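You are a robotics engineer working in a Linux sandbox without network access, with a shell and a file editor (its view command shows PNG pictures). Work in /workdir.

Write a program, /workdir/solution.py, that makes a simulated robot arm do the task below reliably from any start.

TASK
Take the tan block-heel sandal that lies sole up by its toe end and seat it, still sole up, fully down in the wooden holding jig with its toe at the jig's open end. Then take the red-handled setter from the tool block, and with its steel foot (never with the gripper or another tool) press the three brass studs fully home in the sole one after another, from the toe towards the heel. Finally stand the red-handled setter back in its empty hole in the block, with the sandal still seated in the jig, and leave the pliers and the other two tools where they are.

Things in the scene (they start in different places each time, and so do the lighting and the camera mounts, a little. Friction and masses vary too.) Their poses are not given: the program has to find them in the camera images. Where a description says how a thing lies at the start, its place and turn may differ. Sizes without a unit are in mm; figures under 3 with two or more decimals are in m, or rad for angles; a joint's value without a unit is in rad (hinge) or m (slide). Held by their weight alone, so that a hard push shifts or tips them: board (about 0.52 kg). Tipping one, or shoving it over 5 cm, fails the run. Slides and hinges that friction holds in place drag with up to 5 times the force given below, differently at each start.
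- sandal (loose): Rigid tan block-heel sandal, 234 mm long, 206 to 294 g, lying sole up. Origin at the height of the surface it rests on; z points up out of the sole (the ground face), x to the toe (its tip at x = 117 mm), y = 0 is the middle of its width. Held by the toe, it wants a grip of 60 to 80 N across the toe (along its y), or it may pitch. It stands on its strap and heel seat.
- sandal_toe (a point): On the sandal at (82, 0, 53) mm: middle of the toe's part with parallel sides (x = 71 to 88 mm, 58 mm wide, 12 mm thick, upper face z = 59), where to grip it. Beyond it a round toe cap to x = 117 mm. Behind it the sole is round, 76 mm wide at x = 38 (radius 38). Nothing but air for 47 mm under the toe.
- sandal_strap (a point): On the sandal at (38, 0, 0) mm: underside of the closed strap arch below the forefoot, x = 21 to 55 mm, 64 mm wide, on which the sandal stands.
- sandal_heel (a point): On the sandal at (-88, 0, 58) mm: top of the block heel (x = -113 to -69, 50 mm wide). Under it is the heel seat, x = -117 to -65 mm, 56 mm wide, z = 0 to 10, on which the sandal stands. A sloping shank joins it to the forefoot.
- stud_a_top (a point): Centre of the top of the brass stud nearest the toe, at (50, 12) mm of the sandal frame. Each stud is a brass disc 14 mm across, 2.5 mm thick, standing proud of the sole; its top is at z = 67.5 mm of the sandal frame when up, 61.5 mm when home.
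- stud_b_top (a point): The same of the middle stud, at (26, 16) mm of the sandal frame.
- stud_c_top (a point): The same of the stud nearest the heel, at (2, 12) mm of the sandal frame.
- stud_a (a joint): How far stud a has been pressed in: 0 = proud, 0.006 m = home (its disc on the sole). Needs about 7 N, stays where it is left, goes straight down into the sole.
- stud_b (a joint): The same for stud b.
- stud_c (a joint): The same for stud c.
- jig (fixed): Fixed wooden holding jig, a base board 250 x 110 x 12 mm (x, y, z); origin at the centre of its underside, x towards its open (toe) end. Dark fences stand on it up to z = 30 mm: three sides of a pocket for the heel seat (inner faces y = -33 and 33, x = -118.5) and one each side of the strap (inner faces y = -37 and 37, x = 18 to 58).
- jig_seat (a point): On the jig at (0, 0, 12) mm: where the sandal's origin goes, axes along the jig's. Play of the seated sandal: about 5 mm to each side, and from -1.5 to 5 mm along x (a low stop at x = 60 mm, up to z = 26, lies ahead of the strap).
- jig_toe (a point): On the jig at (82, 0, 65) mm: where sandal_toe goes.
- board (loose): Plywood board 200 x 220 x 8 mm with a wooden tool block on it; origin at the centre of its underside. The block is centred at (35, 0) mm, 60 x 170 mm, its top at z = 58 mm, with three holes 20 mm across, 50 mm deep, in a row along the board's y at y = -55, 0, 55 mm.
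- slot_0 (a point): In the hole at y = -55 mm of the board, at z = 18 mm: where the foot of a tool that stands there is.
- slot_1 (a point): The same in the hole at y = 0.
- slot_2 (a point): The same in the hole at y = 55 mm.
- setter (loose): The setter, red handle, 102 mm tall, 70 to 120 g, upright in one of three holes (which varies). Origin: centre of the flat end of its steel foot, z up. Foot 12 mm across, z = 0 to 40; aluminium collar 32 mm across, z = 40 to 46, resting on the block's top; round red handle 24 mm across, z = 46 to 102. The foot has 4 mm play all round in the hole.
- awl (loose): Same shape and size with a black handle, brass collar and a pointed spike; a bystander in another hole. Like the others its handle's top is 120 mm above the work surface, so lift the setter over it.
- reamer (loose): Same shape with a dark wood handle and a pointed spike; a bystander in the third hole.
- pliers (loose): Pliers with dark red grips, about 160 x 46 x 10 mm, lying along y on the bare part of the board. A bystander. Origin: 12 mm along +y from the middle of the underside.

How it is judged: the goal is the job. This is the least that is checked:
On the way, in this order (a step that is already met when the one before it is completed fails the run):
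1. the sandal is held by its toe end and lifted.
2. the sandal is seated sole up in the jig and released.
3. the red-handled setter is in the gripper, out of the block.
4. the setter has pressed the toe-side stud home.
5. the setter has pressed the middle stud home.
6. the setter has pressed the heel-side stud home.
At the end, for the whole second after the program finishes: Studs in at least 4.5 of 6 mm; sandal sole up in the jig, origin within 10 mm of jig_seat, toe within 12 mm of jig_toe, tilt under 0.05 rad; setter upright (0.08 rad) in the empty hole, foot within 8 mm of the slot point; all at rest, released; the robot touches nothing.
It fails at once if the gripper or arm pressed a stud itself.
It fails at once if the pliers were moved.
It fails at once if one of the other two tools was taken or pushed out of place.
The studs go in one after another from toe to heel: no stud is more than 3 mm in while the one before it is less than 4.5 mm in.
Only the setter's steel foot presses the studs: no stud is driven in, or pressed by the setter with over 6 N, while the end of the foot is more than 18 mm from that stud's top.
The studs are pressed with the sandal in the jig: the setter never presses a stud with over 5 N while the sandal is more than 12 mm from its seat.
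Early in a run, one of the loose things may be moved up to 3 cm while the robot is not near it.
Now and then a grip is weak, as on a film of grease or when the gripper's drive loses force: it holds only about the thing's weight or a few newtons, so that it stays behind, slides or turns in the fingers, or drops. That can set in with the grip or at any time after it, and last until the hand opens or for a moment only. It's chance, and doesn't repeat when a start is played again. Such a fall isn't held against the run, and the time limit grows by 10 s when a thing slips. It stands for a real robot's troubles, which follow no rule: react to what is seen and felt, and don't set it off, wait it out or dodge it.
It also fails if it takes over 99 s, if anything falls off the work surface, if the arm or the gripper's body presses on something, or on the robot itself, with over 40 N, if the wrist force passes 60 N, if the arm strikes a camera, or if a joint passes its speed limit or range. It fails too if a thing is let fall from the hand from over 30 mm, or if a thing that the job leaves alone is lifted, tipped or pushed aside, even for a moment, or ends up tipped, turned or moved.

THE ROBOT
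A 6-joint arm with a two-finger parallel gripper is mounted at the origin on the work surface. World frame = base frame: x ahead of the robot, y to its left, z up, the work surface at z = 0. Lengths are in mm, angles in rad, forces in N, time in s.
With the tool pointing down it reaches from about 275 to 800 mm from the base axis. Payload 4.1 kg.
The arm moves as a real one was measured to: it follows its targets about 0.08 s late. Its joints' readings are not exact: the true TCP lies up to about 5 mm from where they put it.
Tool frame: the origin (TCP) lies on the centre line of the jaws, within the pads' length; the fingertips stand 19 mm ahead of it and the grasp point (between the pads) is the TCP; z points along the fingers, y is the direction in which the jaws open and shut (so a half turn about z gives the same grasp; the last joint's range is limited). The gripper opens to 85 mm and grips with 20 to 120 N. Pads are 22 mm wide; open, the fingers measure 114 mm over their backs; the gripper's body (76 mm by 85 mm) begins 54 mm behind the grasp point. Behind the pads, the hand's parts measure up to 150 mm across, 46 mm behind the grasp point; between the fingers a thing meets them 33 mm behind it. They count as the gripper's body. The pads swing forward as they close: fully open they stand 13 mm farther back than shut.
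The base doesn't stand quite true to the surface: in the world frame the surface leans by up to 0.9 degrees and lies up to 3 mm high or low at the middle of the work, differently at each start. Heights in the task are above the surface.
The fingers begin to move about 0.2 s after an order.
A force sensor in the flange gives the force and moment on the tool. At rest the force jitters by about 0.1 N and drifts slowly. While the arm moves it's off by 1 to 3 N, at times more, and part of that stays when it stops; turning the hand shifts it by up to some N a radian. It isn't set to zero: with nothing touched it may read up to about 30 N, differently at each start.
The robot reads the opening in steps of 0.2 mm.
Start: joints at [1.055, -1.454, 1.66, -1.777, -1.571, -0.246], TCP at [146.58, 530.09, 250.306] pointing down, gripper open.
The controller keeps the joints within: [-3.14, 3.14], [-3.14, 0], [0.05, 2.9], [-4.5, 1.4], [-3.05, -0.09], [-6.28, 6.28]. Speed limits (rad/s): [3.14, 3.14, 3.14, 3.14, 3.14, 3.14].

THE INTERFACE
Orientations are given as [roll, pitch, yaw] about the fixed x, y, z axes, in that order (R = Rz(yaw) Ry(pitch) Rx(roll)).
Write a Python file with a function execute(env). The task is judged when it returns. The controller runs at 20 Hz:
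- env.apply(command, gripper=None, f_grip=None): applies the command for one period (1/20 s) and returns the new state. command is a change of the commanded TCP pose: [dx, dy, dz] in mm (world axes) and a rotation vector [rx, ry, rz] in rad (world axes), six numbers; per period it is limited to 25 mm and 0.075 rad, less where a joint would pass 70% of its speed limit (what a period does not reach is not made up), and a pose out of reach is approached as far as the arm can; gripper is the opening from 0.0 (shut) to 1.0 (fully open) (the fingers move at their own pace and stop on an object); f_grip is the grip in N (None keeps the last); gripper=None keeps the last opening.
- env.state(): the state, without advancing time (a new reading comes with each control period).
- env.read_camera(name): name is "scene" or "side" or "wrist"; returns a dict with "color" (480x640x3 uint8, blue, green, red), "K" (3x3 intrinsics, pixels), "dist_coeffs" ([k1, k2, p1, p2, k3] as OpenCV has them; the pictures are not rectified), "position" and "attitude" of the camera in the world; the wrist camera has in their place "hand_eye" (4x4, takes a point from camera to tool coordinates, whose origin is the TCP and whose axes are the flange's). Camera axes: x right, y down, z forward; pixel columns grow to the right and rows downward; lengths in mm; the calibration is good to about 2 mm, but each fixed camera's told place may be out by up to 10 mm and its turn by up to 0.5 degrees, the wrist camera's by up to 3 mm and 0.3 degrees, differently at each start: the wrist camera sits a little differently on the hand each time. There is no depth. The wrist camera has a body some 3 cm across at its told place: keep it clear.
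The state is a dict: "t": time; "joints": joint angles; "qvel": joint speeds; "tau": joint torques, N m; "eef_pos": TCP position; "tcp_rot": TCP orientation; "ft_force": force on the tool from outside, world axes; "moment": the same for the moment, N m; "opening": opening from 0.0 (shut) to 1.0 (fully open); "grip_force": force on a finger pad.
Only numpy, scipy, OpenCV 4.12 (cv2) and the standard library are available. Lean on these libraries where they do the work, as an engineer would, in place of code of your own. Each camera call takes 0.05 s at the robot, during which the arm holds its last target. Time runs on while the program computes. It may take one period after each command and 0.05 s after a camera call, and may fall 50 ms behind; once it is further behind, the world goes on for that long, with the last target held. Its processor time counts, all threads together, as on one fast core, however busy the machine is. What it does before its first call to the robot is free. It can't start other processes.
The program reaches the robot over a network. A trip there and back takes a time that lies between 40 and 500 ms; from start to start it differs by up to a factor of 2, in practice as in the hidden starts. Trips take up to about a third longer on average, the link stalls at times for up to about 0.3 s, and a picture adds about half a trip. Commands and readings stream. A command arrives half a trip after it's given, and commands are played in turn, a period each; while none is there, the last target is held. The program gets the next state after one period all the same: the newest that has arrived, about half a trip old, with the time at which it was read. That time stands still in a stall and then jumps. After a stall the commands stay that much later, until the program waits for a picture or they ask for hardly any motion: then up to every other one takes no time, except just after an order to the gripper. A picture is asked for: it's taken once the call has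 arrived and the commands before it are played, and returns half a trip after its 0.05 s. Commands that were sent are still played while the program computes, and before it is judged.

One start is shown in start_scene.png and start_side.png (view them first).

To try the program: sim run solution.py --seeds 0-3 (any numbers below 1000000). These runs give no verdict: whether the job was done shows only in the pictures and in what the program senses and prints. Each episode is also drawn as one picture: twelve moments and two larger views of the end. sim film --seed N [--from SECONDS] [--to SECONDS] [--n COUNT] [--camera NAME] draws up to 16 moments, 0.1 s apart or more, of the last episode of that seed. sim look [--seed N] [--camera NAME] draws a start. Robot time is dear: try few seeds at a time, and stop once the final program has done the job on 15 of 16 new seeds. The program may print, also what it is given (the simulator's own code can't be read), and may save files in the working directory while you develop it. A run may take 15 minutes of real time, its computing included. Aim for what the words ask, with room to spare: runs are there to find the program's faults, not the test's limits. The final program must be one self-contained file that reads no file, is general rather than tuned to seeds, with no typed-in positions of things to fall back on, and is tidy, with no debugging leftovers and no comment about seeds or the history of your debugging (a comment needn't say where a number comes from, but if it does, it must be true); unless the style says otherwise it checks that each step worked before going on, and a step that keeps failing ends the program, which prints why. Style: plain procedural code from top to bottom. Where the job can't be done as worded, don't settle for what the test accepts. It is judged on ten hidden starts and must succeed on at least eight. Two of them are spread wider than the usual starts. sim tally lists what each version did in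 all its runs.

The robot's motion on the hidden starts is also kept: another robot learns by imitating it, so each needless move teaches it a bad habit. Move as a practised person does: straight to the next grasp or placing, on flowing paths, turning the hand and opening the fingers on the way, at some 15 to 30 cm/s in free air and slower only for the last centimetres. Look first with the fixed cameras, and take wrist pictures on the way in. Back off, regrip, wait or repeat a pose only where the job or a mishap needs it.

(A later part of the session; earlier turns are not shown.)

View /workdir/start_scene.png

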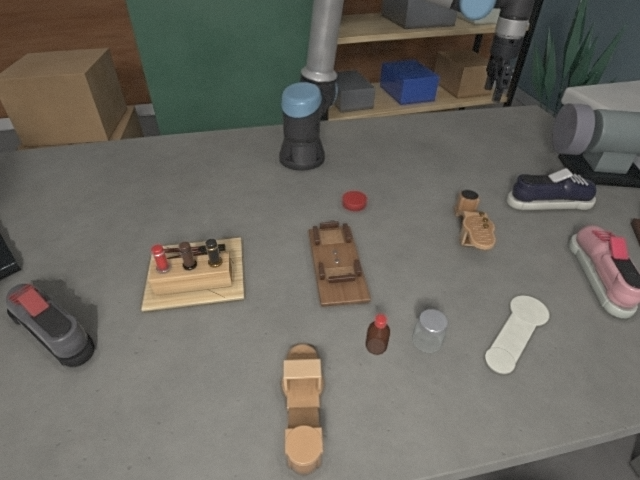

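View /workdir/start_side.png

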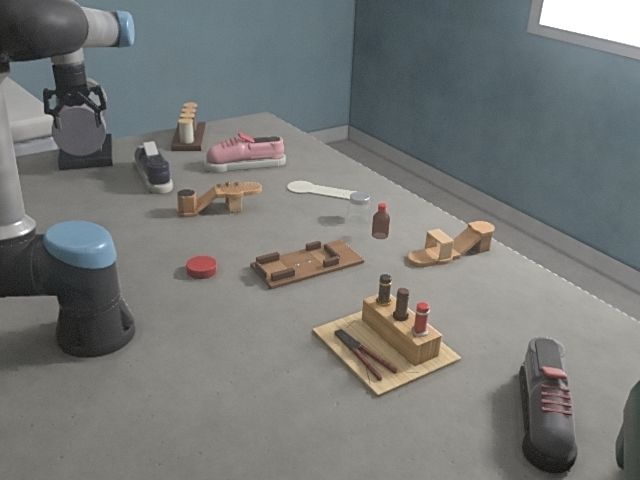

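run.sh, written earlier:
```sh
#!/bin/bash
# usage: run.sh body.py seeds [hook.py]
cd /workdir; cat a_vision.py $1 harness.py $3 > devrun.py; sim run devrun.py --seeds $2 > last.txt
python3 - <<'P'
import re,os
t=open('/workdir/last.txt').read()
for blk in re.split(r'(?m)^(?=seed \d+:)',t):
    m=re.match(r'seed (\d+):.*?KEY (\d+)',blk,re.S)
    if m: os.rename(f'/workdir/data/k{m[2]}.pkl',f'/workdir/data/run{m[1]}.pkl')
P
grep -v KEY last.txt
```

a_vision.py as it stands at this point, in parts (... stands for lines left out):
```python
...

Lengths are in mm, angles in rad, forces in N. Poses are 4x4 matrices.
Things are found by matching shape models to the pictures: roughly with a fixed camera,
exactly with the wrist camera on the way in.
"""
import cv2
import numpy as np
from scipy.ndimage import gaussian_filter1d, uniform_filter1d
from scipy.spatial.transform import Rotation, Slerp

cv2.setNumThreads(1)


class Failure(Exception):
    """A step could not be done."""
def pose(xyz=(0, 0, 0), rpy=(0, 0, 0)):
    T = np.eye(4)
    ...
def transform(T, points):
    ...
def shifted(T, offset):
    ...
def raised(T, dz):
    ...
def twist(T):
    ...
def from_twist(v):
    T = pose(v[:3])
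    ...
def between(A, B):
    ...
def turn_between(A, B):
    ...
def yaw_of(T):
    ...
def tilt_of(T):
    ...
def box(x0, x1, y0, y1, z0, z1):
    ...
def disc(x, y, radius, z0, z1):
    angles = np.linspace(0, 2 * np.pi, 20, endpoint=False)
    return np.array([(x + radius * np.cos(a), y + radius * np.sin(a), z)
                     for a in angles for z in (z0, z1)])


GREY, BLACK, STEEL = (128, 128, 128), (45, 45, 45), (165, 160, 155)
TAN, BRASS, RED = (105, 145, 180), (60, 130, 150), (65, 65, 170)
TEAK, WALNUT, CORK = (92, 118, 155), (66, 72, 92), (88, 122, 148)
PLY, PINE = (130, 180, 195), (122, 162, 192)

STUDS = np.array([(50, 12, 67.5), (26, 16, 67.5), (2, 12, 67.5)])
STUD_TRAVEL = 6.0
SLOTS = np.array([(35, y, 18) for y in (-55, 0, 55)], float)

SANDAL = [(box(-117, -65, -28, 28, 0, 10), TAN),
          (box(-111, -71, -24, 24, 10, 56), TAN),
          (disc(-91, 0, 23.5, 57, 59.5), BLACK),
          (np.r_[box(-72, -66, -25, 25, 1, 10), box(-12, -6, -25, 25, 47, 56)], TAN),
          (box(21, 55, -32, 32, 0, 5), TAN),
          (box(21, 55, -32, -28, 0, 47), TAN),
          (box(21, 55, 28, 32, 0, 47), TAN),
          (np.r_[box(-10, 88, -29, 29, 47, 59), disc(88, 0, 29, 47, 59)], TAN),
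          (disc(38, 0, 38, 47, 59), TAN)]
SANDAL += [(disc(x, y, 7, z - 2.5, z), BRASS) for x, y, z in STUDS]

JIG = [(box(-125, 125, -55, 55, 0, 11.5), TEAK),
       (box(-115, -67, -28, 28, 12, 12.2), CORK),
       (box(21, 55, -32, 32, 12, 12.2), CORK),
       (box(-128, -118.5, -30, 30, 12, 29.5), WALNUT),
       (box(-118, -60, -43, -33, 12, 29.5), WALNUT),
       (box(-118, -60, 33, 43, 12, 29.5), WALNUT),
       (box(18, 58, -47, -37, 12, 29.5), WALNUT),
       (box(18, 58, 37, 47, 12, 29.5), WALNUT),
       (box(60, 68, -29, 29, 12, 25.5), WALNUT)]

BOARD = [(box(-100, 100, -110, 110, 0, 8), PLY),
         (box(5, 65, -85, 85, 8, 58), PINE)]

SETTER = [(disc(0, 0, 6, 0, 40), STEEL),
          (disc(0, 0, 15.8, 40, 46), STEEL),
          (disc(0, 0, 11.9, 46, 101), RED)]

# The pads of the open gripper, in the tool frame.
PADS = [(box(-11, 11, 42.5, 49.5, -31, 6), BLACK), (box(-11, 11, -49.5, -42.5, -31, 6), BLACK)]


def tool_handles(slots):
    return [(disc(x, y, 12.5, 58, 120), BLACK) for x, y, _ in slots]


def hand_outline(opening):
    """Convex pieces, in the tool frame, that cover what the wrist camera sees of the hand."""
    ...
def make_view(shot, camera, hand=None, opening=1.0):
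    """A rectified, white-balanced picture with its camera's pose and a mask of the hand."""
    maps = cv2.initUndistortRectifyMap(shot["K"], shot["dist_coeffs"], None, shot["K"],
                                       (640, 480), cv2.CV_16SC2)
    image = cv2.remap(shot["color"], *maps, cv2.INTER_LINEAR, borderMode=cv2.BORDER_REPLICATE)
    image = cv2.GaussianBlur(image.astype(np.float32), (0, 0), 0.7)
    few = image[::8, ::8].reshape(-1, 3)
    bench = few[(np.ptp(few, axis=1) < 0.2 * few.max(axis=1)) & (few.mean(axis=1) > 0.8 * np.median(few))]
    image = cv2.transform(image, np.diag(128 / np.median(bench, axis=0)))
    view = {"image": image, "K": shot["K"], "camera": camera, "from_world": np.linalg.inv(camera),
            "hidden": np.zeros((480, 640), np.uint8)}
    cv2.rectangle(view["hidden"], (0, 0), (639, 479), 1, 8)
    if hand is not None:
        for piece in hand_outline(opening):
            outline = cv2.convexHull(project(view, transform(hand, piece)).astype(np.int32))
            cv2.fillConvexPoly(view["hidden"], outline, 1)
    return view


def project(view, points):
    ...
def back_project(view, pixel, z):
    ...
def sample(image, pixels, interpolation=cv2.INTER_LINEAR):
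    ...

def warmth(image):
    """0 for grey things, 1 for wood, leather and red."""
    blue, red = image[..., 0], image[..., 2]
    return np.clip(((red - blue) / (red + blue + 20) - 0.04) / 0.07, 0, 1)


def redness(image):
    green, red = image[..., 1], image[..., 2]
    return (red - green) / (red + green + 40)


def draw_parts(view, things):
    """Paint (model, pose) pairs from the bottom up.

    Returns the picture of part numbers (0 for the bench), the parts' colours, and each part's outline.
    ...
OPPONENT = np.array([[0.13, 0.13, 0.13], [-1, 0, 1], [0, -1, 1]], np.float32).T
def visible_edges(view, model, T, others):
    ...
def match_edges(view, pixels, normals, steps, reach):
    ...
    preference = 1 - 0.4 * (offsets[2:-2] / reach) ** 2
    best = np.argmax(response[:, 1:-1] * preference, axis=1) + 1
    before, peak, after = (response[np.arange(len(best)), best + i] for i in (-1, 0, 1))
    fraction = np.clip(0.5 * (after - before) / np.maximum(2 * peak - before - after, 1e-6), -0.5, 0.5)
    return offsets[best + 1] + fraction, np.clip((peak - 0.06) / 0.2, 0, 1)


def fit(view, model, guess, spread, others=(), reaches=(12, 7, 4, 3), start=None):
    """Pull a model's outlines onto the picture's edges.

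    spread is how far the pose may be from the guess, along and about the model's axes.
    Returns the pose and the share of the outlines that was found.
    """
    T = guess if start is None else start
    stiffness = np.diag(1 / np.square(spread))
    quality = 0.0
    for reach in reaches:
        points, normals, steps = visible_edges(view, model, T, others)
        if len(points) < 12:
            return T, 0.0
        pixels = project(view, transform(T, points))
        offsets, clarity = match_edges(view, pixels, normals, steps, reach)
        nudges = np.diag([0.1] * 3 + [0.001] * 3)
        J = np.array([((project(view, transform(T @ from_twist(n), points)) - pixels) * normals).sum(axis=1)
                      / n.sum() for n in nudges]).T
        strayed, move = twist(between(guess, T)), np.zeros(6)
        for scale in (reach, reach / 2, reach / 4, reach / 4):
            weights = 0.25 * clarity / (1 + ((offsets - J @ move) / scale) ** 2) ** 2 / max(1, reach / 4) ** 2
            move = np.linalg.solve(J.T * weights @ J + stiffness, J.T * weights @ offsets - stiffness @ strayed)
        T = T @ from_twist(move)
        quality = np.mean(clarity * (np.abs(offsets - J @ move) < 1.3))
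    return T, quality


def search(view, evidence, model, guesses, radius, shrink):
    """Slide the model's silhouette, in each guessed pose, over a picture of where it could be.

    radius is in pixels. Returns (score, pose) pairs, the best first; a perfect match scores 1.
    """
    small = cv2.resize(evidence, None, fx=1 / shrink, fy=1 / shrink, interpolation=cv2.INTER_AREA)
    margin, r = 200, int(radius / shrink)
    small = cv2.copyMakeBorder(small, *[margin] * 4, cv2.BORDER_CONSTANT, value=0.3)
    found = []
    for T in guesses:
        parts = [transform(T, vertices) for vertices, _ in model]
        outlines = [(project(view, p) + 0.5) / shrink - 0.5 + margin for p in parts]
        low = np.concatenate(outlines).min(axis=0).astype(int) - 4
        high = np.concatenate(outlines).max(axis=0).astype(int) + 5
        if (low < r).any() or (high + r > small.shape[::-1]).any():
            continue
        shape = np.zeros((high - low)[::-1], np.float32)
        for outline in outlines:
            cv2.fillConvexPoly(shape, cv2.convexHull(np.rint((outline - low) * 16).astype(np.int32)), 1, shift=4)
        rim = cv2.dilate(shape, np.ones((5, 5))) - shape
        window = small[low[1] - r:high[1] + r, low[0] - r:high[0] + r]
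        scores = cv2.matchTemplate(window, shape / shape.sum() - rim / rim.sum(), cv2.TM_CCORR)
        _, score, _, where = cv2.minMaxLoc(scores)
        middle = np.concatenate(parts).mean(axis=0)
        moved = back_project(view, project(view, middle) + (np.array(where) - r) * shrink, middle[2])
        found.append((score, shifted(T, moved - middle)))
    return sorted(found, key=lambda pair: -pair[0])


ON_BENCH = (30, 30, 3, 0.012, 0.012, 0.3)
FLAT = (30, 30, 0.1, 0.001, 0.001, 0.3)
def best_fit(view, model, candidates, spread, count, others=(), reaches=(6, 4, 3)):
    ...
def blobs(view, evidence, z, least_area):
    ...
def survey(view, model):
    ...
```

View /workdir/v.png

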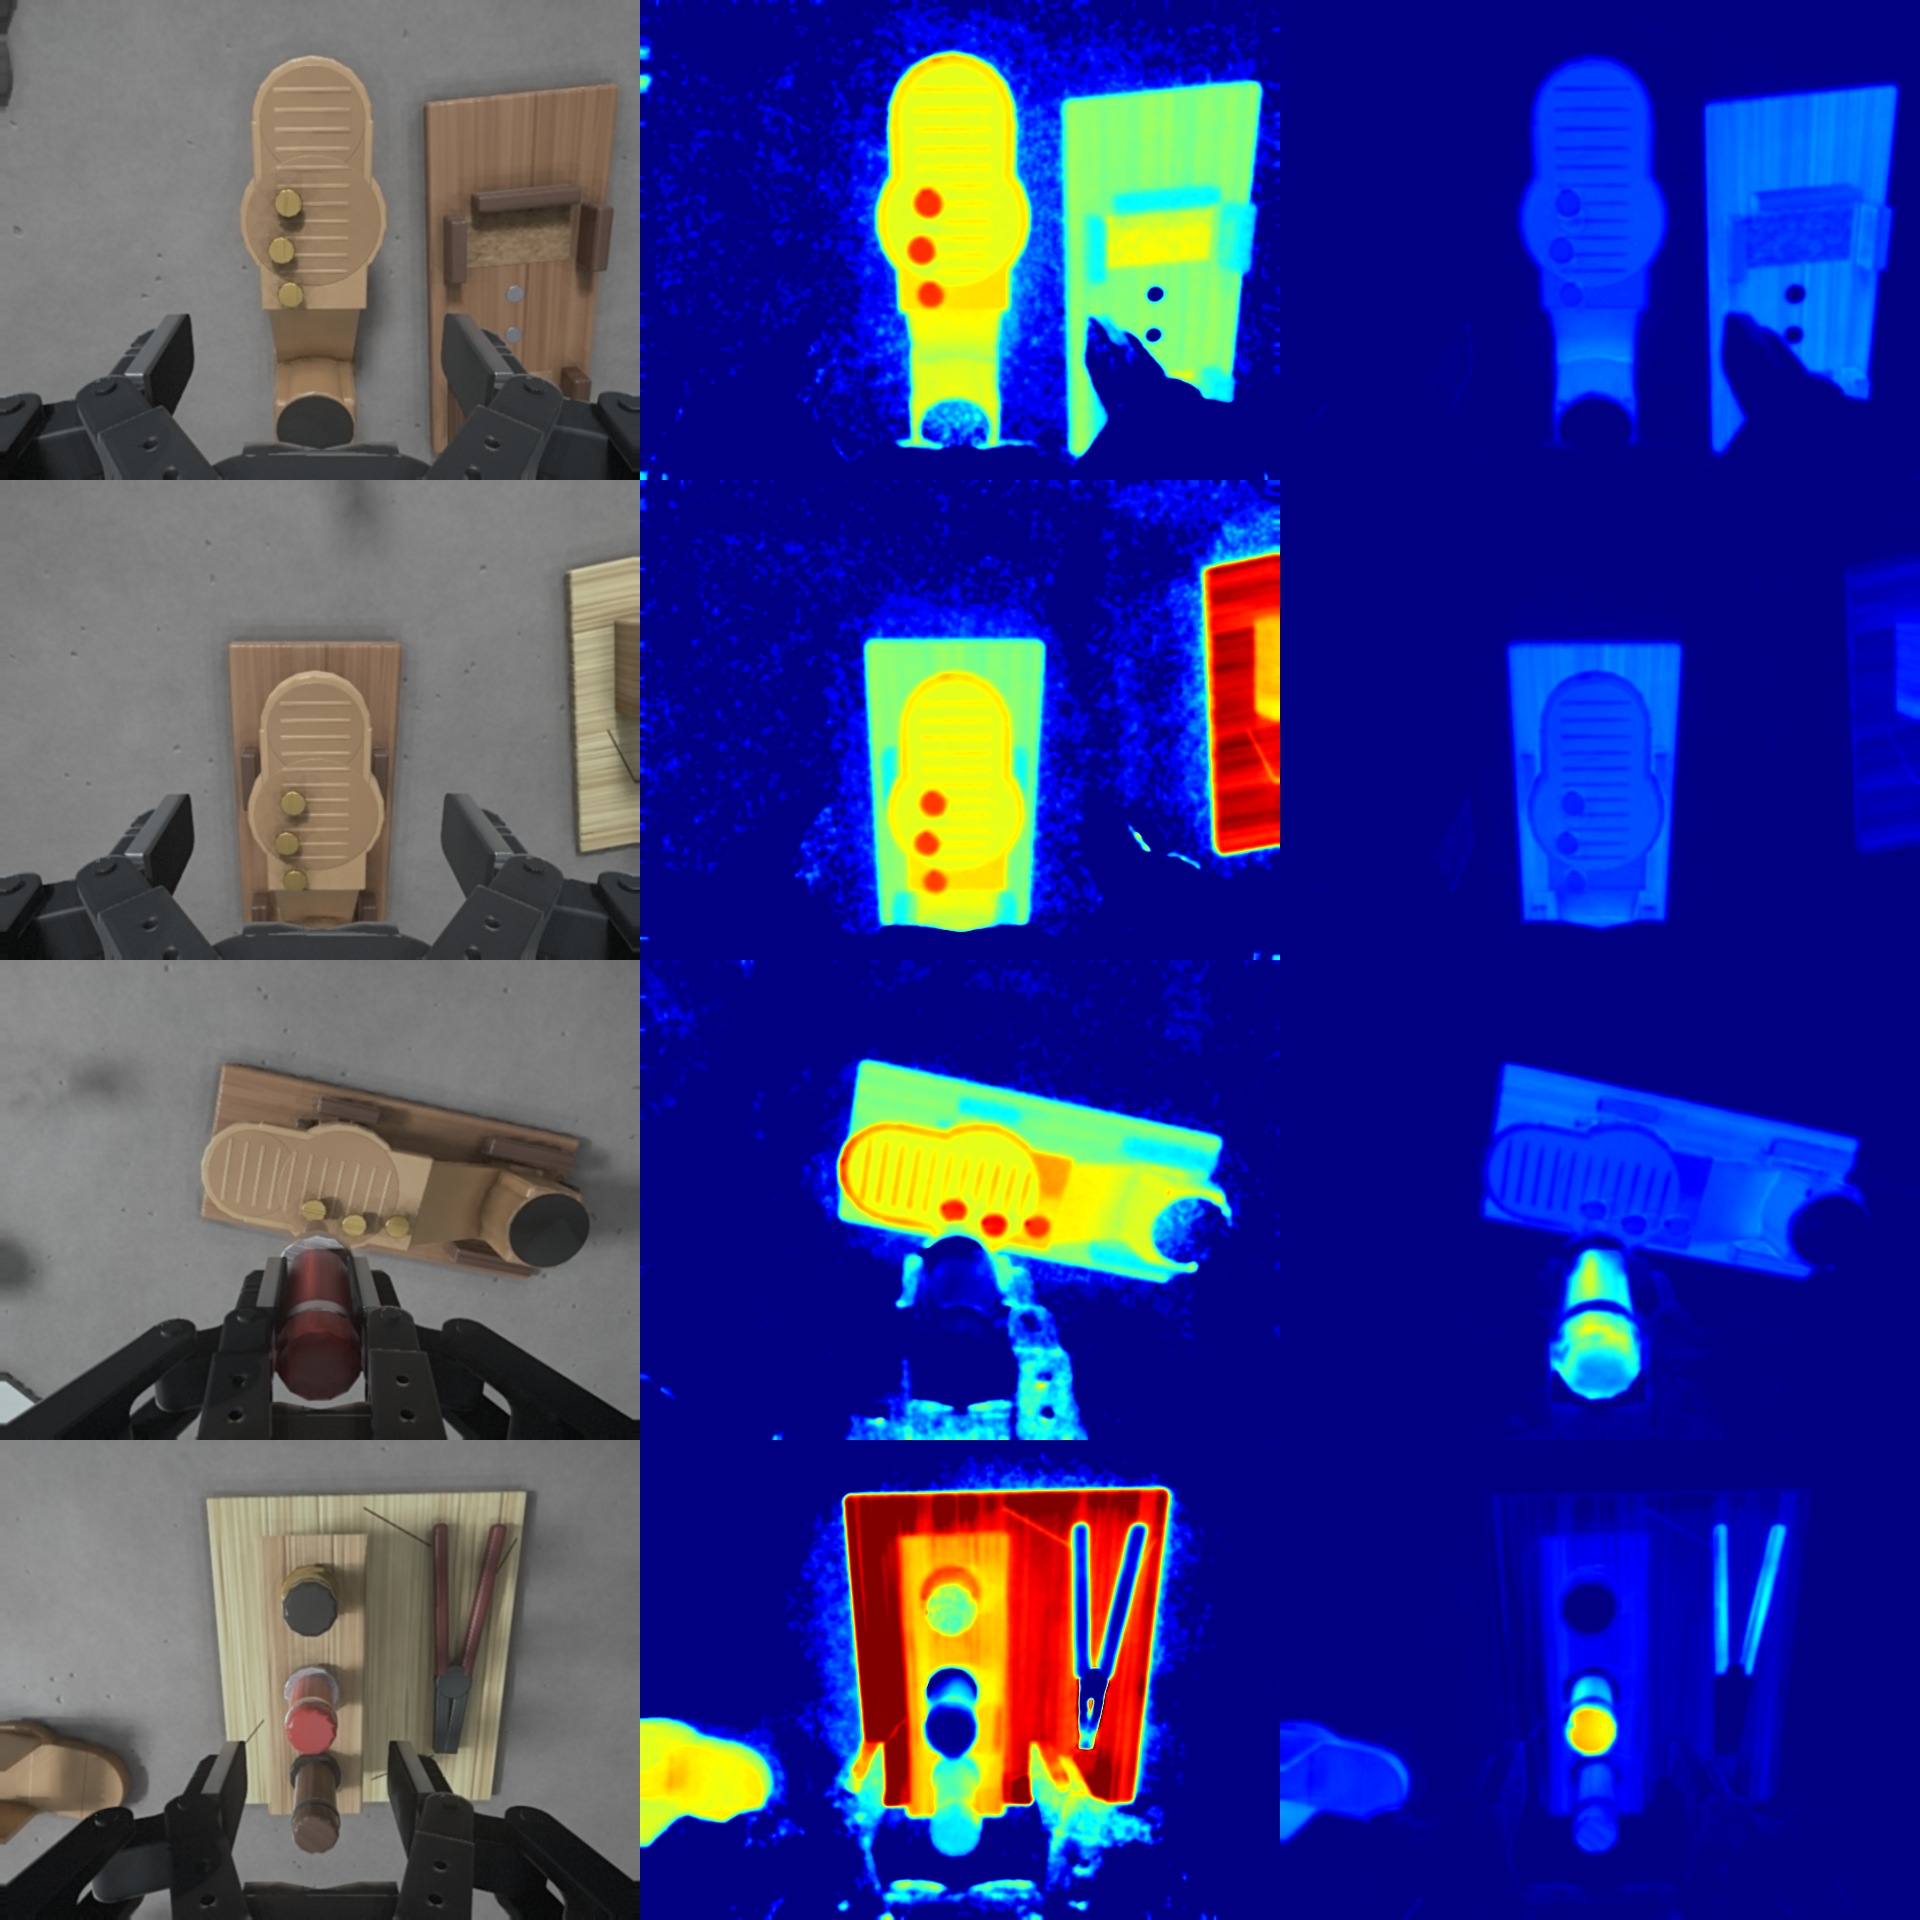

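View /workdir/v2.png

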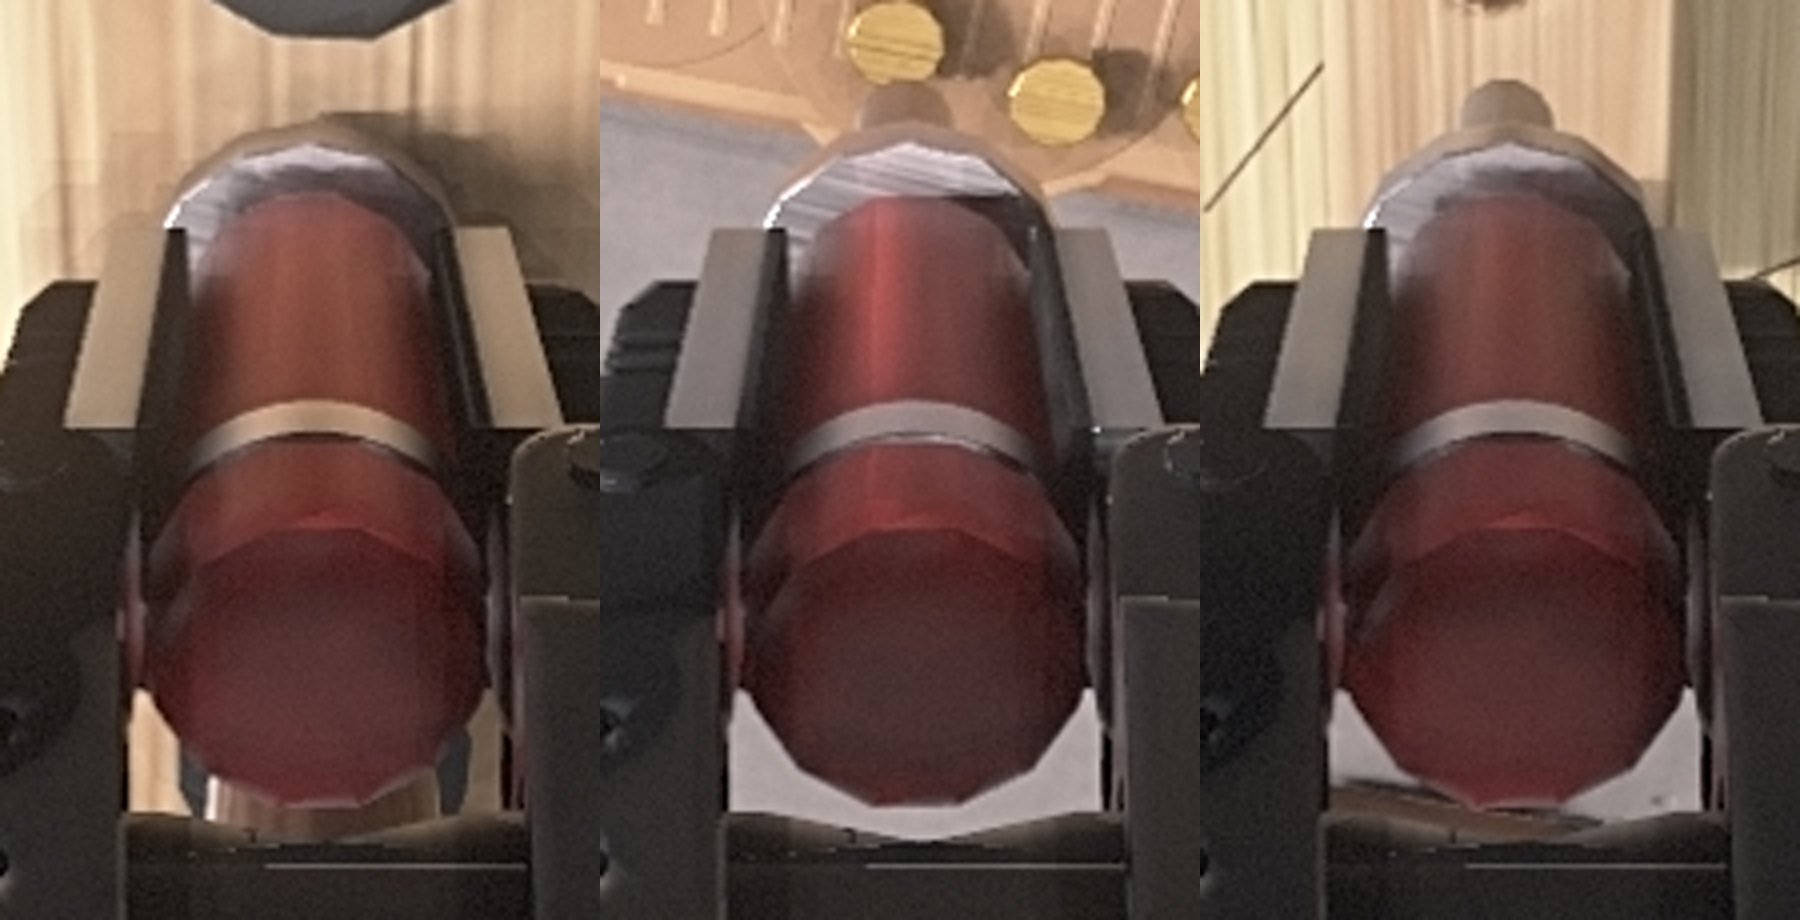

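```bash
cd /workdir; python3 - <<'E'
s=open('a_vision.py').read()
s=s.replace("""          (disc(0, 0, 15.8, 40, 46), STEEL),
          (disc(0, 0, 11.9, 46, 101), RED)]""","""          (disc(0, 0, 15.6, 44.5, 46), STEEL),
          (disc(0, 0, 11.7, 46, 87), RED),
          (disc(0, 0, 12.2, 87, 91), GREY),
          (disc(0, 0, 11.7, 91, 101.5), RED)]""")
s=s.replace("(65, 65, 170)","(60, 60, 135)")
s=s.replace('''def redness(image):
    green, red = image[..., 1], image[..., 2]
    return (red - green) / (red + green + 40)
''','''def hue(image):
    """0 for red, 1 for yellow."""
    blue, green, red = cv2.split(cv2.GaussianBlur(image, (0, 0), 1.2))
    return (green - blue) / (np.maximum(red - blue, 0) + 3)


def tanness(image):
    """1 for the sandal's leather, 0 for the bench and the redder wood of the jig."""
    return warmth(image) * np.clip((hue(image) - 0.40) / 0.06, 0, 1)


def redness(image):
    """1 for red things, 0 for wood, leather and grey things."""
    blue, green, red = image[..., 0], image[..., 1], image[..., 2]
    return np.clip(((red - 2 * green + blue) / (red + green + 40) - 0.06) / 0.08, 0, 1)
''')
s=s.replace('''    small = cv2.resize(evidence, None,''','''    evidence = np.where(view["hidden"] > 0, np.float32(0.3), evidence)
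    small = cv2.resize(evidence, None,''')
s=s.replace('''    bench = few[(np.ptp(few, axis=1) < 0.2 * few.max(axis=1)) & (few.mean(axis=1) > 0.8 * np.median(few))]''','''    bench = few[(np.ptp(few, axis=1) < 0.2 * few.max(axis=1)) & (few.mean(axis=1) > 0.7 * np.median(few))]''')
s=s.replace("from scipy.ndimage import gaussian_filter1d, uniform_filter1d","from scipy.ndimage import uniform_filter1d").replace("import Rotation, Slerp","import Rotation")
s=s.replace('''def fit(view, model, guess, spread, others=(), reaches=(12, 7, 4, 3), start=None):''','''def fit(view, model, guess, spread, others=(), reaches=(12, 7, 4, 3, 3)):''').replace("    T = guess if start is None else start\n","    T = guess\n")
s=s.replace('''def tool_handles(slots):''','''def about(model, point):
    """The model with its origin moved to a point."""
    return [(vertices - point, colour) for vertices, colour in model]


def tool_handles(slots):''')
open('a_vision.py','w').write(s)
E
cat > b_main.py <<'E'


# ---------------------------------------------------------------- the arm

PERIOD = 0.05
FAST, MEDIUM, SLOW, CREEP = 280.0, 130.0, 45.0, 15.0
TURN_RATE = 1.2
FULL_OPENING = 85.0
DOWN = pose(rpy=(np.pi, 0, 0))


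def step(robot, T=None, gripper=None, grip=None):
    """Command a pose (or hold the last one) for one period."""
    last = robot["target"]
    T = last if T is None else T
    turn = Rotation.from_matrix(T[:3, :3] @ last[:3, :3].T).as_rotvec()
    robot["state"] = robot["env"].apply(np.r_[T[:3, 3] - last[:3, 3], turn], gripper, grip)
    robot["target"] = T
    robot["recent"] = robot["recent"][-19:] + [robot["state"]]


def hand_pose(robot):
    return pose(robot["state"]["eef_pos"], robot["state"]["tcp_rot"])


def gap(robot):
    return robot["state"]["opening"] * FULL_OPENING


def wait(robot, seconds, done=lambda: False):
    """Hold still until done() or until the readings are so many seconds newer."""
    end = robot["state"]["t"] + seconds
    while not done() and robot["state"]["t"] < end:
        step(robot)
    return done()


def plan(start, legs, blend=0.3):
    """One pose a period along (pose, speed) legs, with the corners and the ends rounded off."""
    poses, times = [start], [0.0]
    for T, speed in legs:
        distance = np.linalg.norm(T[:3, 3] - poses[-1][:3, 3])
        times.append(times[-1] + max(distance / speed, turn_between(poses[-1], T) / TURN_RATE, 0.01))
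        poses.append(T)
    poses = np.array(poses)
    turns = Rotation.from_matrix(poses[:, :3, :3] @ start[:3, :3].T).as_rotvec()
    ticks = np.arange(-0.75 * blend, times[-1] + 0.75 * blend + 0.02, 0.01)
    path = np.array([np.interp(ticks, times, column) for column in np.c_[poses[:, :3, 3], turns].T]).T
    for width in (blend, blend / 2):
        path = uniform_filter1d(path, round(width * 100) | 1, axis=0, mode="nearest")
    attitude = shifted(start, -start[:3, 3])
    return [from_twist(v) @ attitude for v in path[:3:-5][::-1]]


def follow(robot, path, alarm=lambda: False, gripper=None):
    """Play a path. On an alarm, brake along it and return False."""
    for i, T in enumerate(path):
        step(robot, T, gripper if i == 0 else None)
        if alarm():
            stride = twist(between(T, path[min(i + 1, len(path) - 1)]))
            for share in (0.7, 0.45, 0.2):
                step(robot, robot["target"] @ from_twist(stride * share))
            return False
    return True


def move(robot, legs, alarm=lambda: False, gripper=None):
    return follow(robot, plan(robot["target"], legs), alarm, gripper)


def come_down(robot, legs, alarm=lambda: False, blend=0.2):
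    """Like move, but arrive at the last pose still sinking at creeping speed."""
    end = legs[-1][0]
    path = plan(robot["target"], legs + [(raised(end, -8), CREEP)], blend)
    while len(path) > 1 and path[-1][2, 3] < end[2, 3] - 1.5:
        path.pop()
    return follow(robot, path, alarm)


def push(robot):
    """The upward force on the hand, over what it was at the last picture."""
    return robot["state"]["ft_force"][2] - robot["rest_force"]


def sink(robot, lowest, top, lead=5.0):
    """One period of creeping down to the height lowest.

    The readings come late, so below the height top the command runs at most lead ahead of them.
    """
    z = robot["target"][2, 3]
    floor = max(lowest, min(robot["state"]["eef_pos"][2], top) - lead)
    step(robot, raised(robot["target"], -np.clip(z - floor, 0, CREEP * PERIOD)))


def feel_down(robot, lowest, force):
    """Creep down until something pushes back with this force (True) or to the height lowest (False)."""
    top = robot["target"][2, 3]
    while robot["target"][2, 3] > lowest + 0.01 and push(robot) < force:
        sink(robot, lowest, top)
    return wait(robot, 1.0, lambda: push(robot) >= force or robot["state"]["eef_pos"][2] < lowest + 0.1) \
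        and push(robot) >= force


def grasp(robot, legs, width, grip):
    """Move in and close the fingers; True if they hold something of this width with this force."""
    path = plan(robot["target"], legs, 0.25)
    follow(robot, path[:-2])
    step(robot, path[-2], 0.0, grip)
    step(robot, path[-1])
    robot["held"] = width, grip
    wait(robot, 1.6, lambda: robot["state"]["grip_force"] > 0.8 * grip)
    return not grip_failed(robot)


def grip_failed(robot):
    width, grip = robot["held"]
    return abs(gap(robot) - width) > 7 or robot["state"]["grip_force"] < 0.5 * grip


def hand_empty(robot):
    return gap(robot) < 8


def release(robot, opening):
    step(robot, gripper=opening / FULL_OPENING)
    if not wait(robot, 2.0, lambda: gap(robot) > opening - 6):
        raise Failure("the fingers do not open")


def look(robot):
    """Take a wrist picture, and with it the force reading of the hand at rest."""
    shot = robot["env"].read_camera("wrist")
    state = robot["state"] = robot["env"].state()
    robot["rest_force"] = state["ft_force"][2]
    hand = hand_pose(robot)
    return make_view(shot, hand @ robot["mount"], hand, state["opening"])


def look_from(robot, camera):
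    shot = robot["env"].read_camera(camera)
    robot["state"] = robot["env"].state()
    return make_view(shot, pose(shot["position"], shot["attitude"]))


def find_mount(env):
    """The wrist camera's pose on the hand, corrected by where it sees the open fingertips."""
    shot = env.read_camera("wrist")
    view = make_view(shot, shot["hand_eye"])
    view["hidden"][int(project(view, (11, 0, -12))[1]):] = 1
    error, quality = fit(view, PADS, np.eye(4), (2, 2, 2, 0.002, 0.002, 0.003), reaches=(16, 8, 4, 3, 3))
    print("  mount", twist(error)[:3].round(2), quality) #DBG
    return np.linalg.inv(error) @ shot["hand_eye"] if quality > 0.3 else shot["hand_eye"]


def note_free_moment(robot):
    robot["free_moments"].append((hand_pose(robot)[:3, :3], robot["state"]["moment"]))


def load_moment(robot):
    """The recent moment about the jaws' axis, less that of the empty hand.

    Part of the sensor's offset turns with the hand; it is estimated from the empty readings so far.
    """
    R0, moment0 = robot["free_moments"][-1]
    A = np.vstack([R - R0 for R, _ in robot["free_moments"]] + [0.2 * np.eye(3)])
    b = np.concatenate([moment - moment0 for _, moment in robot["free_moments"]] + [np.zeros(3)])
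    turning = np.linalg.lstsq(A, b, rcond=None)[0]
    R = hand_pose(robot)[:3, :3]
    moment = np.mean([state["moment"] for state in robot["recent"][-4:]], axis=0)
    return (moment - moment0 - (R - R0) @ turning) @ R[:, 1]


# ---------------------------------------------------------------- the first look

TOOL_BOARD = BOARD + tool_handles(SLOTS)


def red_slot(view, board):
    """Which hole the red handle stands in."""
    handles = transform(board, SLOTS[:, None] + [(0, 0, z) for z in (70, 80, 95, 98, 102)])
    red = redness(sample(view["image"], project(view, handles))).mean(axis=1)
    return int(np.argmax(red)) if red.max() > 0.4 else None


def first_look(robot):
    """Rough poses of the sandal, the jig and the board, and the setter's hole."""
    for camera in ("scene", "side", "scene"):
        view = look_from(robot, camera)
        found = {name: survey(view, model)
                 for name, model in (("sandal", SANDAL), ("jig", JIG), ("board", TOOL_BOARD))}
        print("  survey", [round(float(q), 2) for _, q in found.values()]) #DBG
        if all(quality > 0.2 for _, quality in found.values()):
            world = {name: T for name, (T, _) in found.items()}
            world["slot"] = red_slot(view, world["board"])
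            if world["slot"] is not None:
                return world
    raise Failure("the fixed cameras do not show the sandal, the jig and the red-handled setter")


def turned(T, angles):
    return [T @ pose(rpy=(0, 0, angle)) for angle in angles]


# ---------------------------------------------------------------- the sandal

TOE = np.array([82.0, 0.0, 51.0])
TOE_GRASP = pose(TOE) @ DOWN
TOE_WIDTH, TOE_GRIP = 57.0, 76.0
SEAT = pose((1.75, 0, 12))


def level(T, z):
    return pose((T[0, 3], T[1, 3], z), (0, 0, yaw_of(T)))


def find_sandal(robot, world, fallen):
    """Move over the sandal and measure its pose; a fallen one may lie askew on the jig."""
    guess = level(world["sandal"], 0)
    over = guess @ pose((30, 0, 200) if fallen else (55, 0, 150)) @ DOWN
    clear = [(raised(robot["target"], 50), MEDIUM)] if fallen else []
    move(robot, clear + [(over, FAST)], gripper=1.0)
    view = look(robot)
    note_free_moment(robot)
    evidence, jig = tanness(view["image"]), [(JIG, world["jig"])]
    if not fallen:
        candidates = search(view, evidence, SANDAL, turned(guess, np.linspace(-0.45, 0.45, 10)), 150, 6)
        sandal, quality = best_fit(view, SANDAL, candidates, ON_BENCH, 1, reaches=(12, 7, 4, 3, 3))
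        print("  sandal", quality, candidates[0][0], twist(between(guess, sandal)).round(3)) #DBG
        if quality > 0.45:
            return sandal
    guesses = [raised(T, z) @ pose(rpy=(roll, 0, 0)) for T in turned(guess, np.linspace(-1.2, 1.2, 17))
               for z, roll in ((0, 0), (12, 0), (30, 0), (15, 0.35), (15, -0.35))]
    candidates = search(view, evidence, SANDAL, guesses, 220, 6)
    sandal, quality = best_fit(view, SANDAL, candidates, (30, 30, 15, 0.25, 0.15, 0.3), 6, jig, (12, 8, 6, 4, 3, 3))
    print("  fallen sandal", quality, twist(between(world["jig"], sandal)).round(3)) #DBG
    if quality < 0.3:
        raise Failure("the sandal is not to be seen sole up where it was left")
    return sandal


def is_seated(sandal, jig):
    offset = between(jig @ SEAT, sandal)
    toe = transform(offset, TOE) - TOE
    return np.abs(toe).max() < 6.5 and abs(toe[2]) < 4 and np.abs(offset[:3, 3]).max() < 7 and tilt_of(offset) < 0.05


def find_toe(view, hand, others=(), spread=(4, 0.5, 4, 0.005, 0.1, 0.005)):
    """The pose of the sandal whose toe is between the fingers, and the quality of the fit."""
    toe, quality = fit(view, about(SANDAL, TOE), hand @ DOWN, spread, others, (12, 7, 4, 3, 3))
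    return toe @ pose(-TOE), quality


def toe_slipped(robot, view):
    hand = hand_pose(robot)
    sandal, quality = find_toe(view, hand)
    slip = twist(between(hand @ DOWN, sandal @ pose(TOE)))
    print("  toe", quality, slip.round(3), round(load_moment(robot), 3)) #DBG
    return grip_failed(robot) or quality < 0.3 or np.linalg.norm(slip[:3]) > 4 or abs(slip[4]) > 0.06


def find_jig(view, world, sandal):
    """Measure the jig past the held sandal, and carry the correction over to the board."""
    evidence = warmth(view["image"])
    evidence[draw_parts(view, [(SANDAL, sandal)])[0] > 0] = 0.3
    candidates = search(view, evidence, JIG, [world["jig"]], 90, 4)
    jig, quality = best_fit(view, JIG, candidates, (30, 30, 3, 0.012, 0.012, 0.05), 1,
                            [(SANDAL, sandal)], (16, 10, 6, 4, 3, 3))
    print("  jig", quality, twist(between(world["jig"], jig)).round(3)) #DBG
    if quality < 0.3:
        return False
    world["board"] = shifted(world["board"], jig[:3, 3] - world["jig"][:3, 3])
    world["jig"] = jig
    return True


def carry_sandal(robot, world):
    """Carry the gripped sandal to the jig and lower it; False if it slipped on the way."""
    pick = robot["target"]
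    lifted = raised(level(world["sandal"], world["sandal"][2, 3]) @ TOE_GRASP, 48)
    over = raised(world["jig"] @ SEAT @ TOE_GRASP, 42)

    def sagging():
        return robot["state"]["eef_pos"][2] > pick[2, 3] + 20 and abs(load_moment(robot)) < 0.07

    arrived = move(robot, [(lifted, MEDIUM), (over, FAST)], lambda: grip_failed(robot) or sagging())
    view = look(robot)
    slipped = toe_slipped(robot, view)
    if not arrived and not slipped:
        move(robot, [(over, FAST)], lambda: grip_failed(robot))
        view = look(robot)
        slipped = toe_slipped(robot, view)
    world["sandal"] = hand_pose(robot) @ np.linalg.inv(TOE_GRASP)
    if hand_empty(robot):
        return False
    at_jig = np.linalg.norm((robot["target"] - over)[:2, 3]) < 15 and find_jig(view, world, world["sandal"])
    place = world["jig"] @ SEAT @ TOE_GRASP if at_jig else pick
    if slipped or not at_jig:
        move(robot, [(raised(place, max(robot["target"][2, 3] - place[2, 3], 0)), MEDIUM)])
        feel_down(robot, place[2, 3], 10)
    elif come_down(robot, [(raised(place, 30), MEDIUM), (raised(place, 4), SLOW)], lambda: push(robot) > 10):
        if not feel_down(robot, place[2, 3] + 0.5, 3):
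            feel_down(robot, place[2, 3] - 2, 3)
        print("  seat push %.1f dz %.1f" % (push(robot), robot["state"]["eef_pos"][2] - place[2, 3])) #DBG
    world["sandal"] = robot["target"] @ np.linalg.inv(TOE_GRASP)
    return at_jig and not slipped


def seat_sandal(robot, world):
    """Take the sandal by its toe and leave it seated in the jig."""
    for attempt in range(5):
        world["sandal"] = find_sandal(robot, world, fallen=attempt > 0)
        if is_seated(world["sandal"], world["jig"]):
            return
        pick = world["sandal"] @ TOE_GRASP
        legs = [(pick @ pose((0, 0, -38)), 200), (pick, 100)]
        placed = grasp(robot, legs, TOE_WIDTH, TOE_GRIP) and carry_sandal(robot, world)
        release(robot, FULL_OPENING if not placed else 80)
        if placed:
            sandal, quality = find_toe(look(robot), hand_pose(robot), [(JIG, world["jig"])], (4, 4, 4, 0.03, 0.04, 0.02))
            print("  released", quality, twist(between(world["jig"] @ SEAT, sandal)).round(3)) #DBG
            if quality > 0.3 and is_seated(sandal, world["jig"]):
                world["sandal"] = sandal
                return
        print("The sandal slipped or is not seated: looking for it again.")
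    raise Failure("the sandal could not be seated in the jig")


# ---------------------------------------------------------------- the setter

HANDLE = np.array([0.0, 0.0, 77.0])
HANDLE_GRASP = pose(HANDLE) @ DOWN
HANDLE_WIDTH, HANDLE_GRIP, HANDLE_OPENING = 23.0, 100.0, 50.0
OVER_TOOLS = 122.0


def hole_pose(robot, world):
    """The setter's pose in its hole, turned so that the jaws open across the row of tools."""
    hole = world["board"] @ pose(SLOTS[world["slot"]])
    return min(turned(hole, (np.pi / 2, -np.pi / 2)), key=lambda T: turn_between(robot["target"], T @ DOWN))


def board_things(world):
    return [(BOARD + tool_handles(np.delete(SLOTS, world["slot"], axis=0)), world["board"])]


def find_board(view, world):
    model = board_things(world)[0][0]
    candidates = search(view, warmth(view["image"]), model, turned(world["board"], np.linspace(-0.3, 0.3, 7)), 130, 6)
    board, quality = best_fit(view, model, candidates, ON_BENCH, 2, reaches=(12, 7, 4, 3, 3))
    print("  board", quality, twist(between(world["board"], board)).round(3)) #DBG
    if quality < 0.2:
        raise Failure("the tool board is not where it was seen")
    world["board"] = board


def find_standing_setter(view, robot, world):
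    """The pose of the setter that stands in its hole, or None if it does not."""
    hole = hole_pose(robot, world)
    setter, quality = fit(view, SETTER, hole, (2.5, 2.5, 1, 0.004, 0.004, 0.001), board_things(world), (8, 5, 3, 3))
    print("  standing", quality, twist(between(hole, setter)).round(3)) #DBG
    top = redness(sample(view["image"], project(view, transform(setter, disc(0, 0, 7, 102, 102)))[None]))
    return setter if quality > 0.2 and top.mean() > 0.7 and np.linalg.norm((setter - hole)[:3, 3]) < 6 else None


def take_setter(robot, world):
    """Grip the setter in its hole."""
    for _ in range(4):
        over = raised(hole_pose(robot, world) @ HANDLE_GRASP, 85)
        legs = [(over, FAST)]
        if robot["target"][2, 3] < over[2, 3] - 10:
            legs.insert(0, (raised(robot["target"], 0.7 * (over[2, 3] - robot["target"][2, 3])), 220))
        path = plan(robot["target"], legs)
        follow(robot, path[:len(path) // 2])
        follow(robot, path[len(path) // 2:], gripper=HANDLE_OPENING / FULL_OPENING)
        view = look(robot)
        find_board(view, world)
        setter = find_standing_setter(view, robot, world)
        if setter is None:
            raise Failure("the red-handled setter does not stand in its hole")
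        pick = setter @ HANDLE_GRASP
        world["picked"] = setter #DBG
        if grasp(robot, [(raised(pick, 48), 200), (pick, 110)], HANDLE_WIDTH, HANDLE_GRIP):
            return
        release(robot, HANDLE_OPENING)
    raise Failure("the setter could not be gripped")


def find_held_setter(view, hand):
    """The hand's pose in the frame of the setter it holds, or None if the setter is not seen in it."""
    model, nominal = about(SETTER, HANDLE), hand @ DOWN
    spread = (3, 0.5, 3, 0.005, 0.04, 0.001)
    handle, quality = fit(view, model, nominal, spread, reaches=(8, 5, 3, 3))
    print("  held", quality, twist(between(nominal, handle)).round(3), transform(between(nominal, handle), -HANDLE).round(1)) #DBG
    return HANDLE_GRASP


def press(robot, touch, stud):
    """Creep down on a stud until it has run its way and the force rises at its stop.

    touch is the hand's height at which the foot should meet the stud. stud holds how far it has
    been driven and the force that took. Returns False if the setter gives way in the fingers.
    """
    give = 0.035 + 0.077 * (np.hypot(*robot["target"][:2, 3]) / 556) ** 2
    lowest = touch - (STUD_TRAVEL - stud["driven"]) - 14 * give
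    free, foot, extra, since = [0.0], None, 0.0, robot["state"]["t"]
    while True:
        z = robot["state"]["eef_pos"][2]
        if z > touch + 2:
            free.append(push(robot))
        force = push(robot) - np.median(free[-7:])
        if force > 4.5 and z < touch + 2:
            if foot is not None:
                stud["driven"] += max(foot - (z + 0.035 * force), 0)
            foot = min(z + 0.035 * force, foot or np.inf)
            if stud["driven"] < 4.5:
                stud["drag"] = max(stud["drag"], force)
            if force > 40 or (stud["driven"] > 4.5 and force > stud["drag"] + 3.5):
                print("  pressed", {k: round(float(v), 2) for k, v in stud.items()}, "f %.1f foot %.1f" % (force, foot - touch)) #DBG
                return True
            lowest = foot - max(STUD_TRAVEL - stud["driven"], 0) - give * (min(stud["drag"], 36) + 7)
        else:
            foot = None
        if z < touch - STUD_TRAVEL - 4 or grip_failed(robot):
            print("  gave way", stud, force, z - touch) #DBG
            return False
        if robot["target"][2, 3] > lowest - extra + 0.01:
            since = robot["state"]["t"]
        elif robot["state"]["t"] > since + 0.6:
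            extra += 0.8
        sink(robot, lowest - extra, touch, lead=7)


def press_studs(robot, world, studs):
    upright = hole_pose(robot, world)

    def foot_at(index, height):
        return shifted(upright, transform(world["sandal"], STUDS[index]) - upright[:3, 3] + (0, 0, height)) @ HANDLE_GRASP

    pick = robot["target"]
    lost = lambda: grip_failed(robot)
    top = raised(pick, OVER_TOOLS + 8)
    over = foot_at(0, 45)
    if not move(robot, [(raised(pick, 45), 160), (top, FAST), (over, FAST)], lost):
        look(robot); look_from(robot, "scene"); look_from(robot, "side")
        raise Failure("setter lost")
    view = look(robot)
    find_held_setter(view, hand_pose(robot))
    sandal, quality = fit(view, SANDAL, world["sandal"], (4, 4, 3, 0.015, 0.015, 0.03), [(JIG, world["jig"]), (SETTER, hand_pose(robot) @ np.linalg.inv(HANDLE_GRASP))])
    print("  seated", quality, twist(between(world["jig"] @ SEAT, sandal)).round(3)) #DBG
    world["sandal"] = sandal
    for index, stud in enumerate(studs):
        legs = [(foot_at(index, 12), MEDIUM), (foot_at(index, 3), 70)]
        if index:
            legs = [(foot_at(index - 1, 8), 80), (foot_at(index, 8), MEDIUM), (foot_at(index, 3), 60)]
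        come_down(robot, legs)
        if not press(robot, foot_at(index, 0)[2, 3], stud):
            look(robot); look_from(robot, "scene"); look_from(robot, "side")
            raise Failure("gave way")
    hole = hole_pose(robot, world) @ HANDLE_GRASP
    if not move(robot, [(foot_at(2, 60), 180), (raised(hole, OVER_TOOLS), FAST)], lost):
        look(robot); look_from(robot, "scene"); look_from(robot, "side")
        raise Failure("setter lost")
    view = look(robot)
    find_held_setter(view, hand_pose(robot))
    find_board(view, world)
    hole = hole_pose(robot, world) @ HANDLE_GRASP
    print("  hole-pick", twist(between(pick, hole)).round(3)) #DBG
    hole = pick
    come_down(robot, [(raised(hole, 55), 220), (raised(hole, 43), 70)])
    feel_down(robot, hole[2, 3] + 35, 6)
    come_down(robot, [(raised(hole, 3), 100)])
    feel_down(robot, hole[2, 3] - 1, 3)
    release(robot, HANDLE_OPENING)
    move(robot, [(raised(hole, 85), 200)])
    view = look(robot)
    find_standing_setter(view, robot, world)
    look_from(robot, "scene")


def execute(env):
    state = env.state()
    robot = {"env": env, "state": state, "recent": [state], "free_moments": [],
             "target": pose(state["eef_pos"], state["tcp_rot"])}
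    try:
        world = first_look(robot)
        robot["mount"] = find_mount(env)
        note_free_moment(robot)
        seat_sandal(robot, world)
        take_setter(robot, world)
        press_studs(robot, world, [{"driven": 0.0, "drag": 0.0} for _ in STUDS])
    except Failure as reason:
        print("Stopped:", reason)
E
cat >> harness.py <<'E'
np.set_printoptions(suppress=True,linewidth=200)
E
./run.sh b_main.py 0-3
```

```text
seed 0: ran (32.62 s, 0.35 s of it while the program computed)
  peaks (forces smoothed over 0.04 s; joint_speed as a share of its limit): {'wrist_N': 59.92, 'joint_speed': 0.45}
  printed:
      survey [0.49, 0.52, 0.46]
      mount [-3.14  2.24 -2.27] 1.0
      sandal 0.6899084 0.38179707527160645 [15.926 10.952  3.543  0.007 -0.003  0.005]
      toe 0.24696662 [-1.713 -0.056 -0.358  0.     0.017  0.   ] 0.285
      jig 0.75573474 [16.812  2.733  0.007  0.001 -0.     0.018]
    The sandal slipped or is not seated: looking for it again.
      fallen sandal 0.7101122 [ 1.938  1.691 11.935  0.031 -0.011  0.014]
      board 0.5491985 [-2.153  3.876 -0.17   0.001  0.005  0.016]
      standing 0.3823069 [-1.678  1.388 -0.062 -0.001 -0.    -0.   ]
      held 0.4445225 [-1.703 -0.219 -3.781 -0.    -0.017 -0.   ] [ -0.4  -0.3 -80.8]
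      seated 0.51288956 [ 0.095  0.656 -0.984  0.02  -0.012  0.016]
      pressed {'driven': 4.87, 'drag': 12.96} f 16.7 foot -2.9
      pressed {'driven': 4.62, 'drag': 12.44} f 23.8 foot -2.7
      pressed {'driven': 4.35, 'drag': 41.17} f 41.2 foot -2.5
      held 0.5808855 [-2.488 -0.194 -4.543  0.     0.002 -0.   ] [ -2.7  -0.2 -81.5]
      board 0.5262205 [ 0.134  1.204  0.189  0.008 -0.002 -0.005]
      hole-pick [ 2.001  1.086  0.103 -0.002  0.007  0.005]
      standing 0.3691734 [-1.725  1.087 -0.039 -0.    -0.     0.   ]
seed 1: stopped at 4.01 s: the force at the wrist passed 60 N (4.01 s, 0.29 s of it while the program computed)
  peaks (forces smoothed over 0.04 s; joint_speed as a share of its limit): {'wrist_N': 62.34, 'joint_speed': 0.15}
  printed:
      survey [0.58, 0.62, 0.58]
      mount [-2.44 -0.52 -2.36] 0.7619048
      sandal 0.63354504 0.18213875591754913 [-3.259 10.749 -1.469 -0.001  0.003  0.034]
seed 2: ran (29.86 s, 0.3 s of it while the program computed)
  peaks (forces smoothed over 0.04 s; joint_speed as a share of its limit): {'wrist_N': 20.78, 'joint_speed': 0.26}
  printed:
      survey [0.55, 0.66, 0.54]
      mount [-3.43  1.75 -1.77] 0.7948718
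      sandal 0.6974332 0.737373948097229 [23.163  3.584  1.422  0.005 -0.009  0.017]
      toe 0.030755844 [-3.091 -0.061  0.938  0.    -0.007 -0.   ] 0.259
      jig 0.9612222 [ 4.463 -6.056 -2.398  0.001  0.002  0.013]
    The sandal slipped or is not seated: looking for it again.
      fallen sandal 0.6892634 [ 1.942  0.468 11.887  0.005 -0.016  0.002]
      board 0.50167525 [-2.662  0.087 -1.912  0.014 -0.005 -0.001]
      standing 0.47421277 [-1.192  0.73  -0.187  0.     0.    -0.   ]
      held 0.46843234 [-1.085  0.096  0.888  0.    -0.014  0.   ] [ -0.    0.1 -76.1]
      seated 0.47834975 [ 0.385  2.892 -0.782  0.009 -0.028  0.004]
      pressed {'driven': 5.93, 'drag': 12.96} f 20.5 foot -5.3
      pressed {'driven': 5.79, 'drag': 12.26} f 21.4 foot -4.7
      pressed {'driven': 5.94, 'drag': 13.26} f 18.9 foot -4.3
      held 0.3934934 [-1.017  0.102  0.758  0.001 -0.015 -0.   ] [  0.1   0.2 -76.2]
      board 0.53722405 [-0.128  0.12   0.921 -0.003 -0.012  0.004]
      hole-pick [ 0.663  2.    -1.52   0.012  0.003 -0.004]
      standing 0.4421906 [-0.816  2.175 -0.164 -0.     0.     0.   ]
seed 3: ran (31.22 s, 0.47 s of it while the program computed)
  peaks (forces smoothed over 0.04 s; joint_speed as a share of its limit): {'wrist_N': 28.07, 'joint_speed': 0.26}
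  printed:
      survey [0.49, 0.38, 0.34]
      mount [-1.56  1.22 -2.47] 0.67391306
      sandal 0.7715581 0.09128018468618393 [19.561 -0.318 -2.346  0.008 -0.014  0.01 ]
      toe 0.92940336 [-1.466 -0.386  2.027  0.    -0.053 -0.   ] -0.089
      toe 0.092225626 [-2.872 -0.049  0.91   0.    -0.01  -0.   ] 0.313
      jig 0.91665614 [-3.35   1.024 -4.441  0.     0.005  0.008]
    The sandal slipped or is not seated: looking for it again.
      fallen sandal 0.7297076 [ 2.484  1.541 11.811  0.029 -0.032  0.005]
      board 0.36559713 [ 1.139 -4.41  -0.344  0.01  -0.024  0.008]
      standing 0.3682005 [-0.413 -0.195 -0.261  0.     0.     0.   ]
      held 0.23550802 [-0.912 -0.298  0.156 -0.    -0.018 -0.   ] [  0.4  -0.3 -76.8]
      seated 0.5605365 [ 0.563  2.29  -2.126  0.028 -0.042 -0.001]
      pressed {'driven': 5.64, 'drag': 13.05} f 22.6 foot -3.8
      pressed {'driven': 7.55, 'drag': 12.61} f 17.5 foot -5.4
      pressed {'driven': 5.74, 'drag': 12.53} f 21.9 foot -4.8
      held 0.14406744 [-1.501 -0.039  1.251  0.    -0.023  0.   ] [  0.3  -0.  -75.7]
      board 0.36599526 [ 0.59  -0.193  0.397  0.003 -0.004  0.003]
      hole-pick [ 0.73  -0.211 -0.966  0.004 -0.002 -0.003]
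      standing 0.35703662 [-1.339 -0.185 -0.142  0.     0.     0.   ]
seed 0 drawn, picture: /workdir/pics/film_24_0.png
seed 1 drawn, picture: /workdir/pics/film_24_1.png
seed 2 drawn, picture: /workdir/pics/film_24_2.png
seed 3 drawn, picture: /workdir/pics/film_24_3.png
4 run
```

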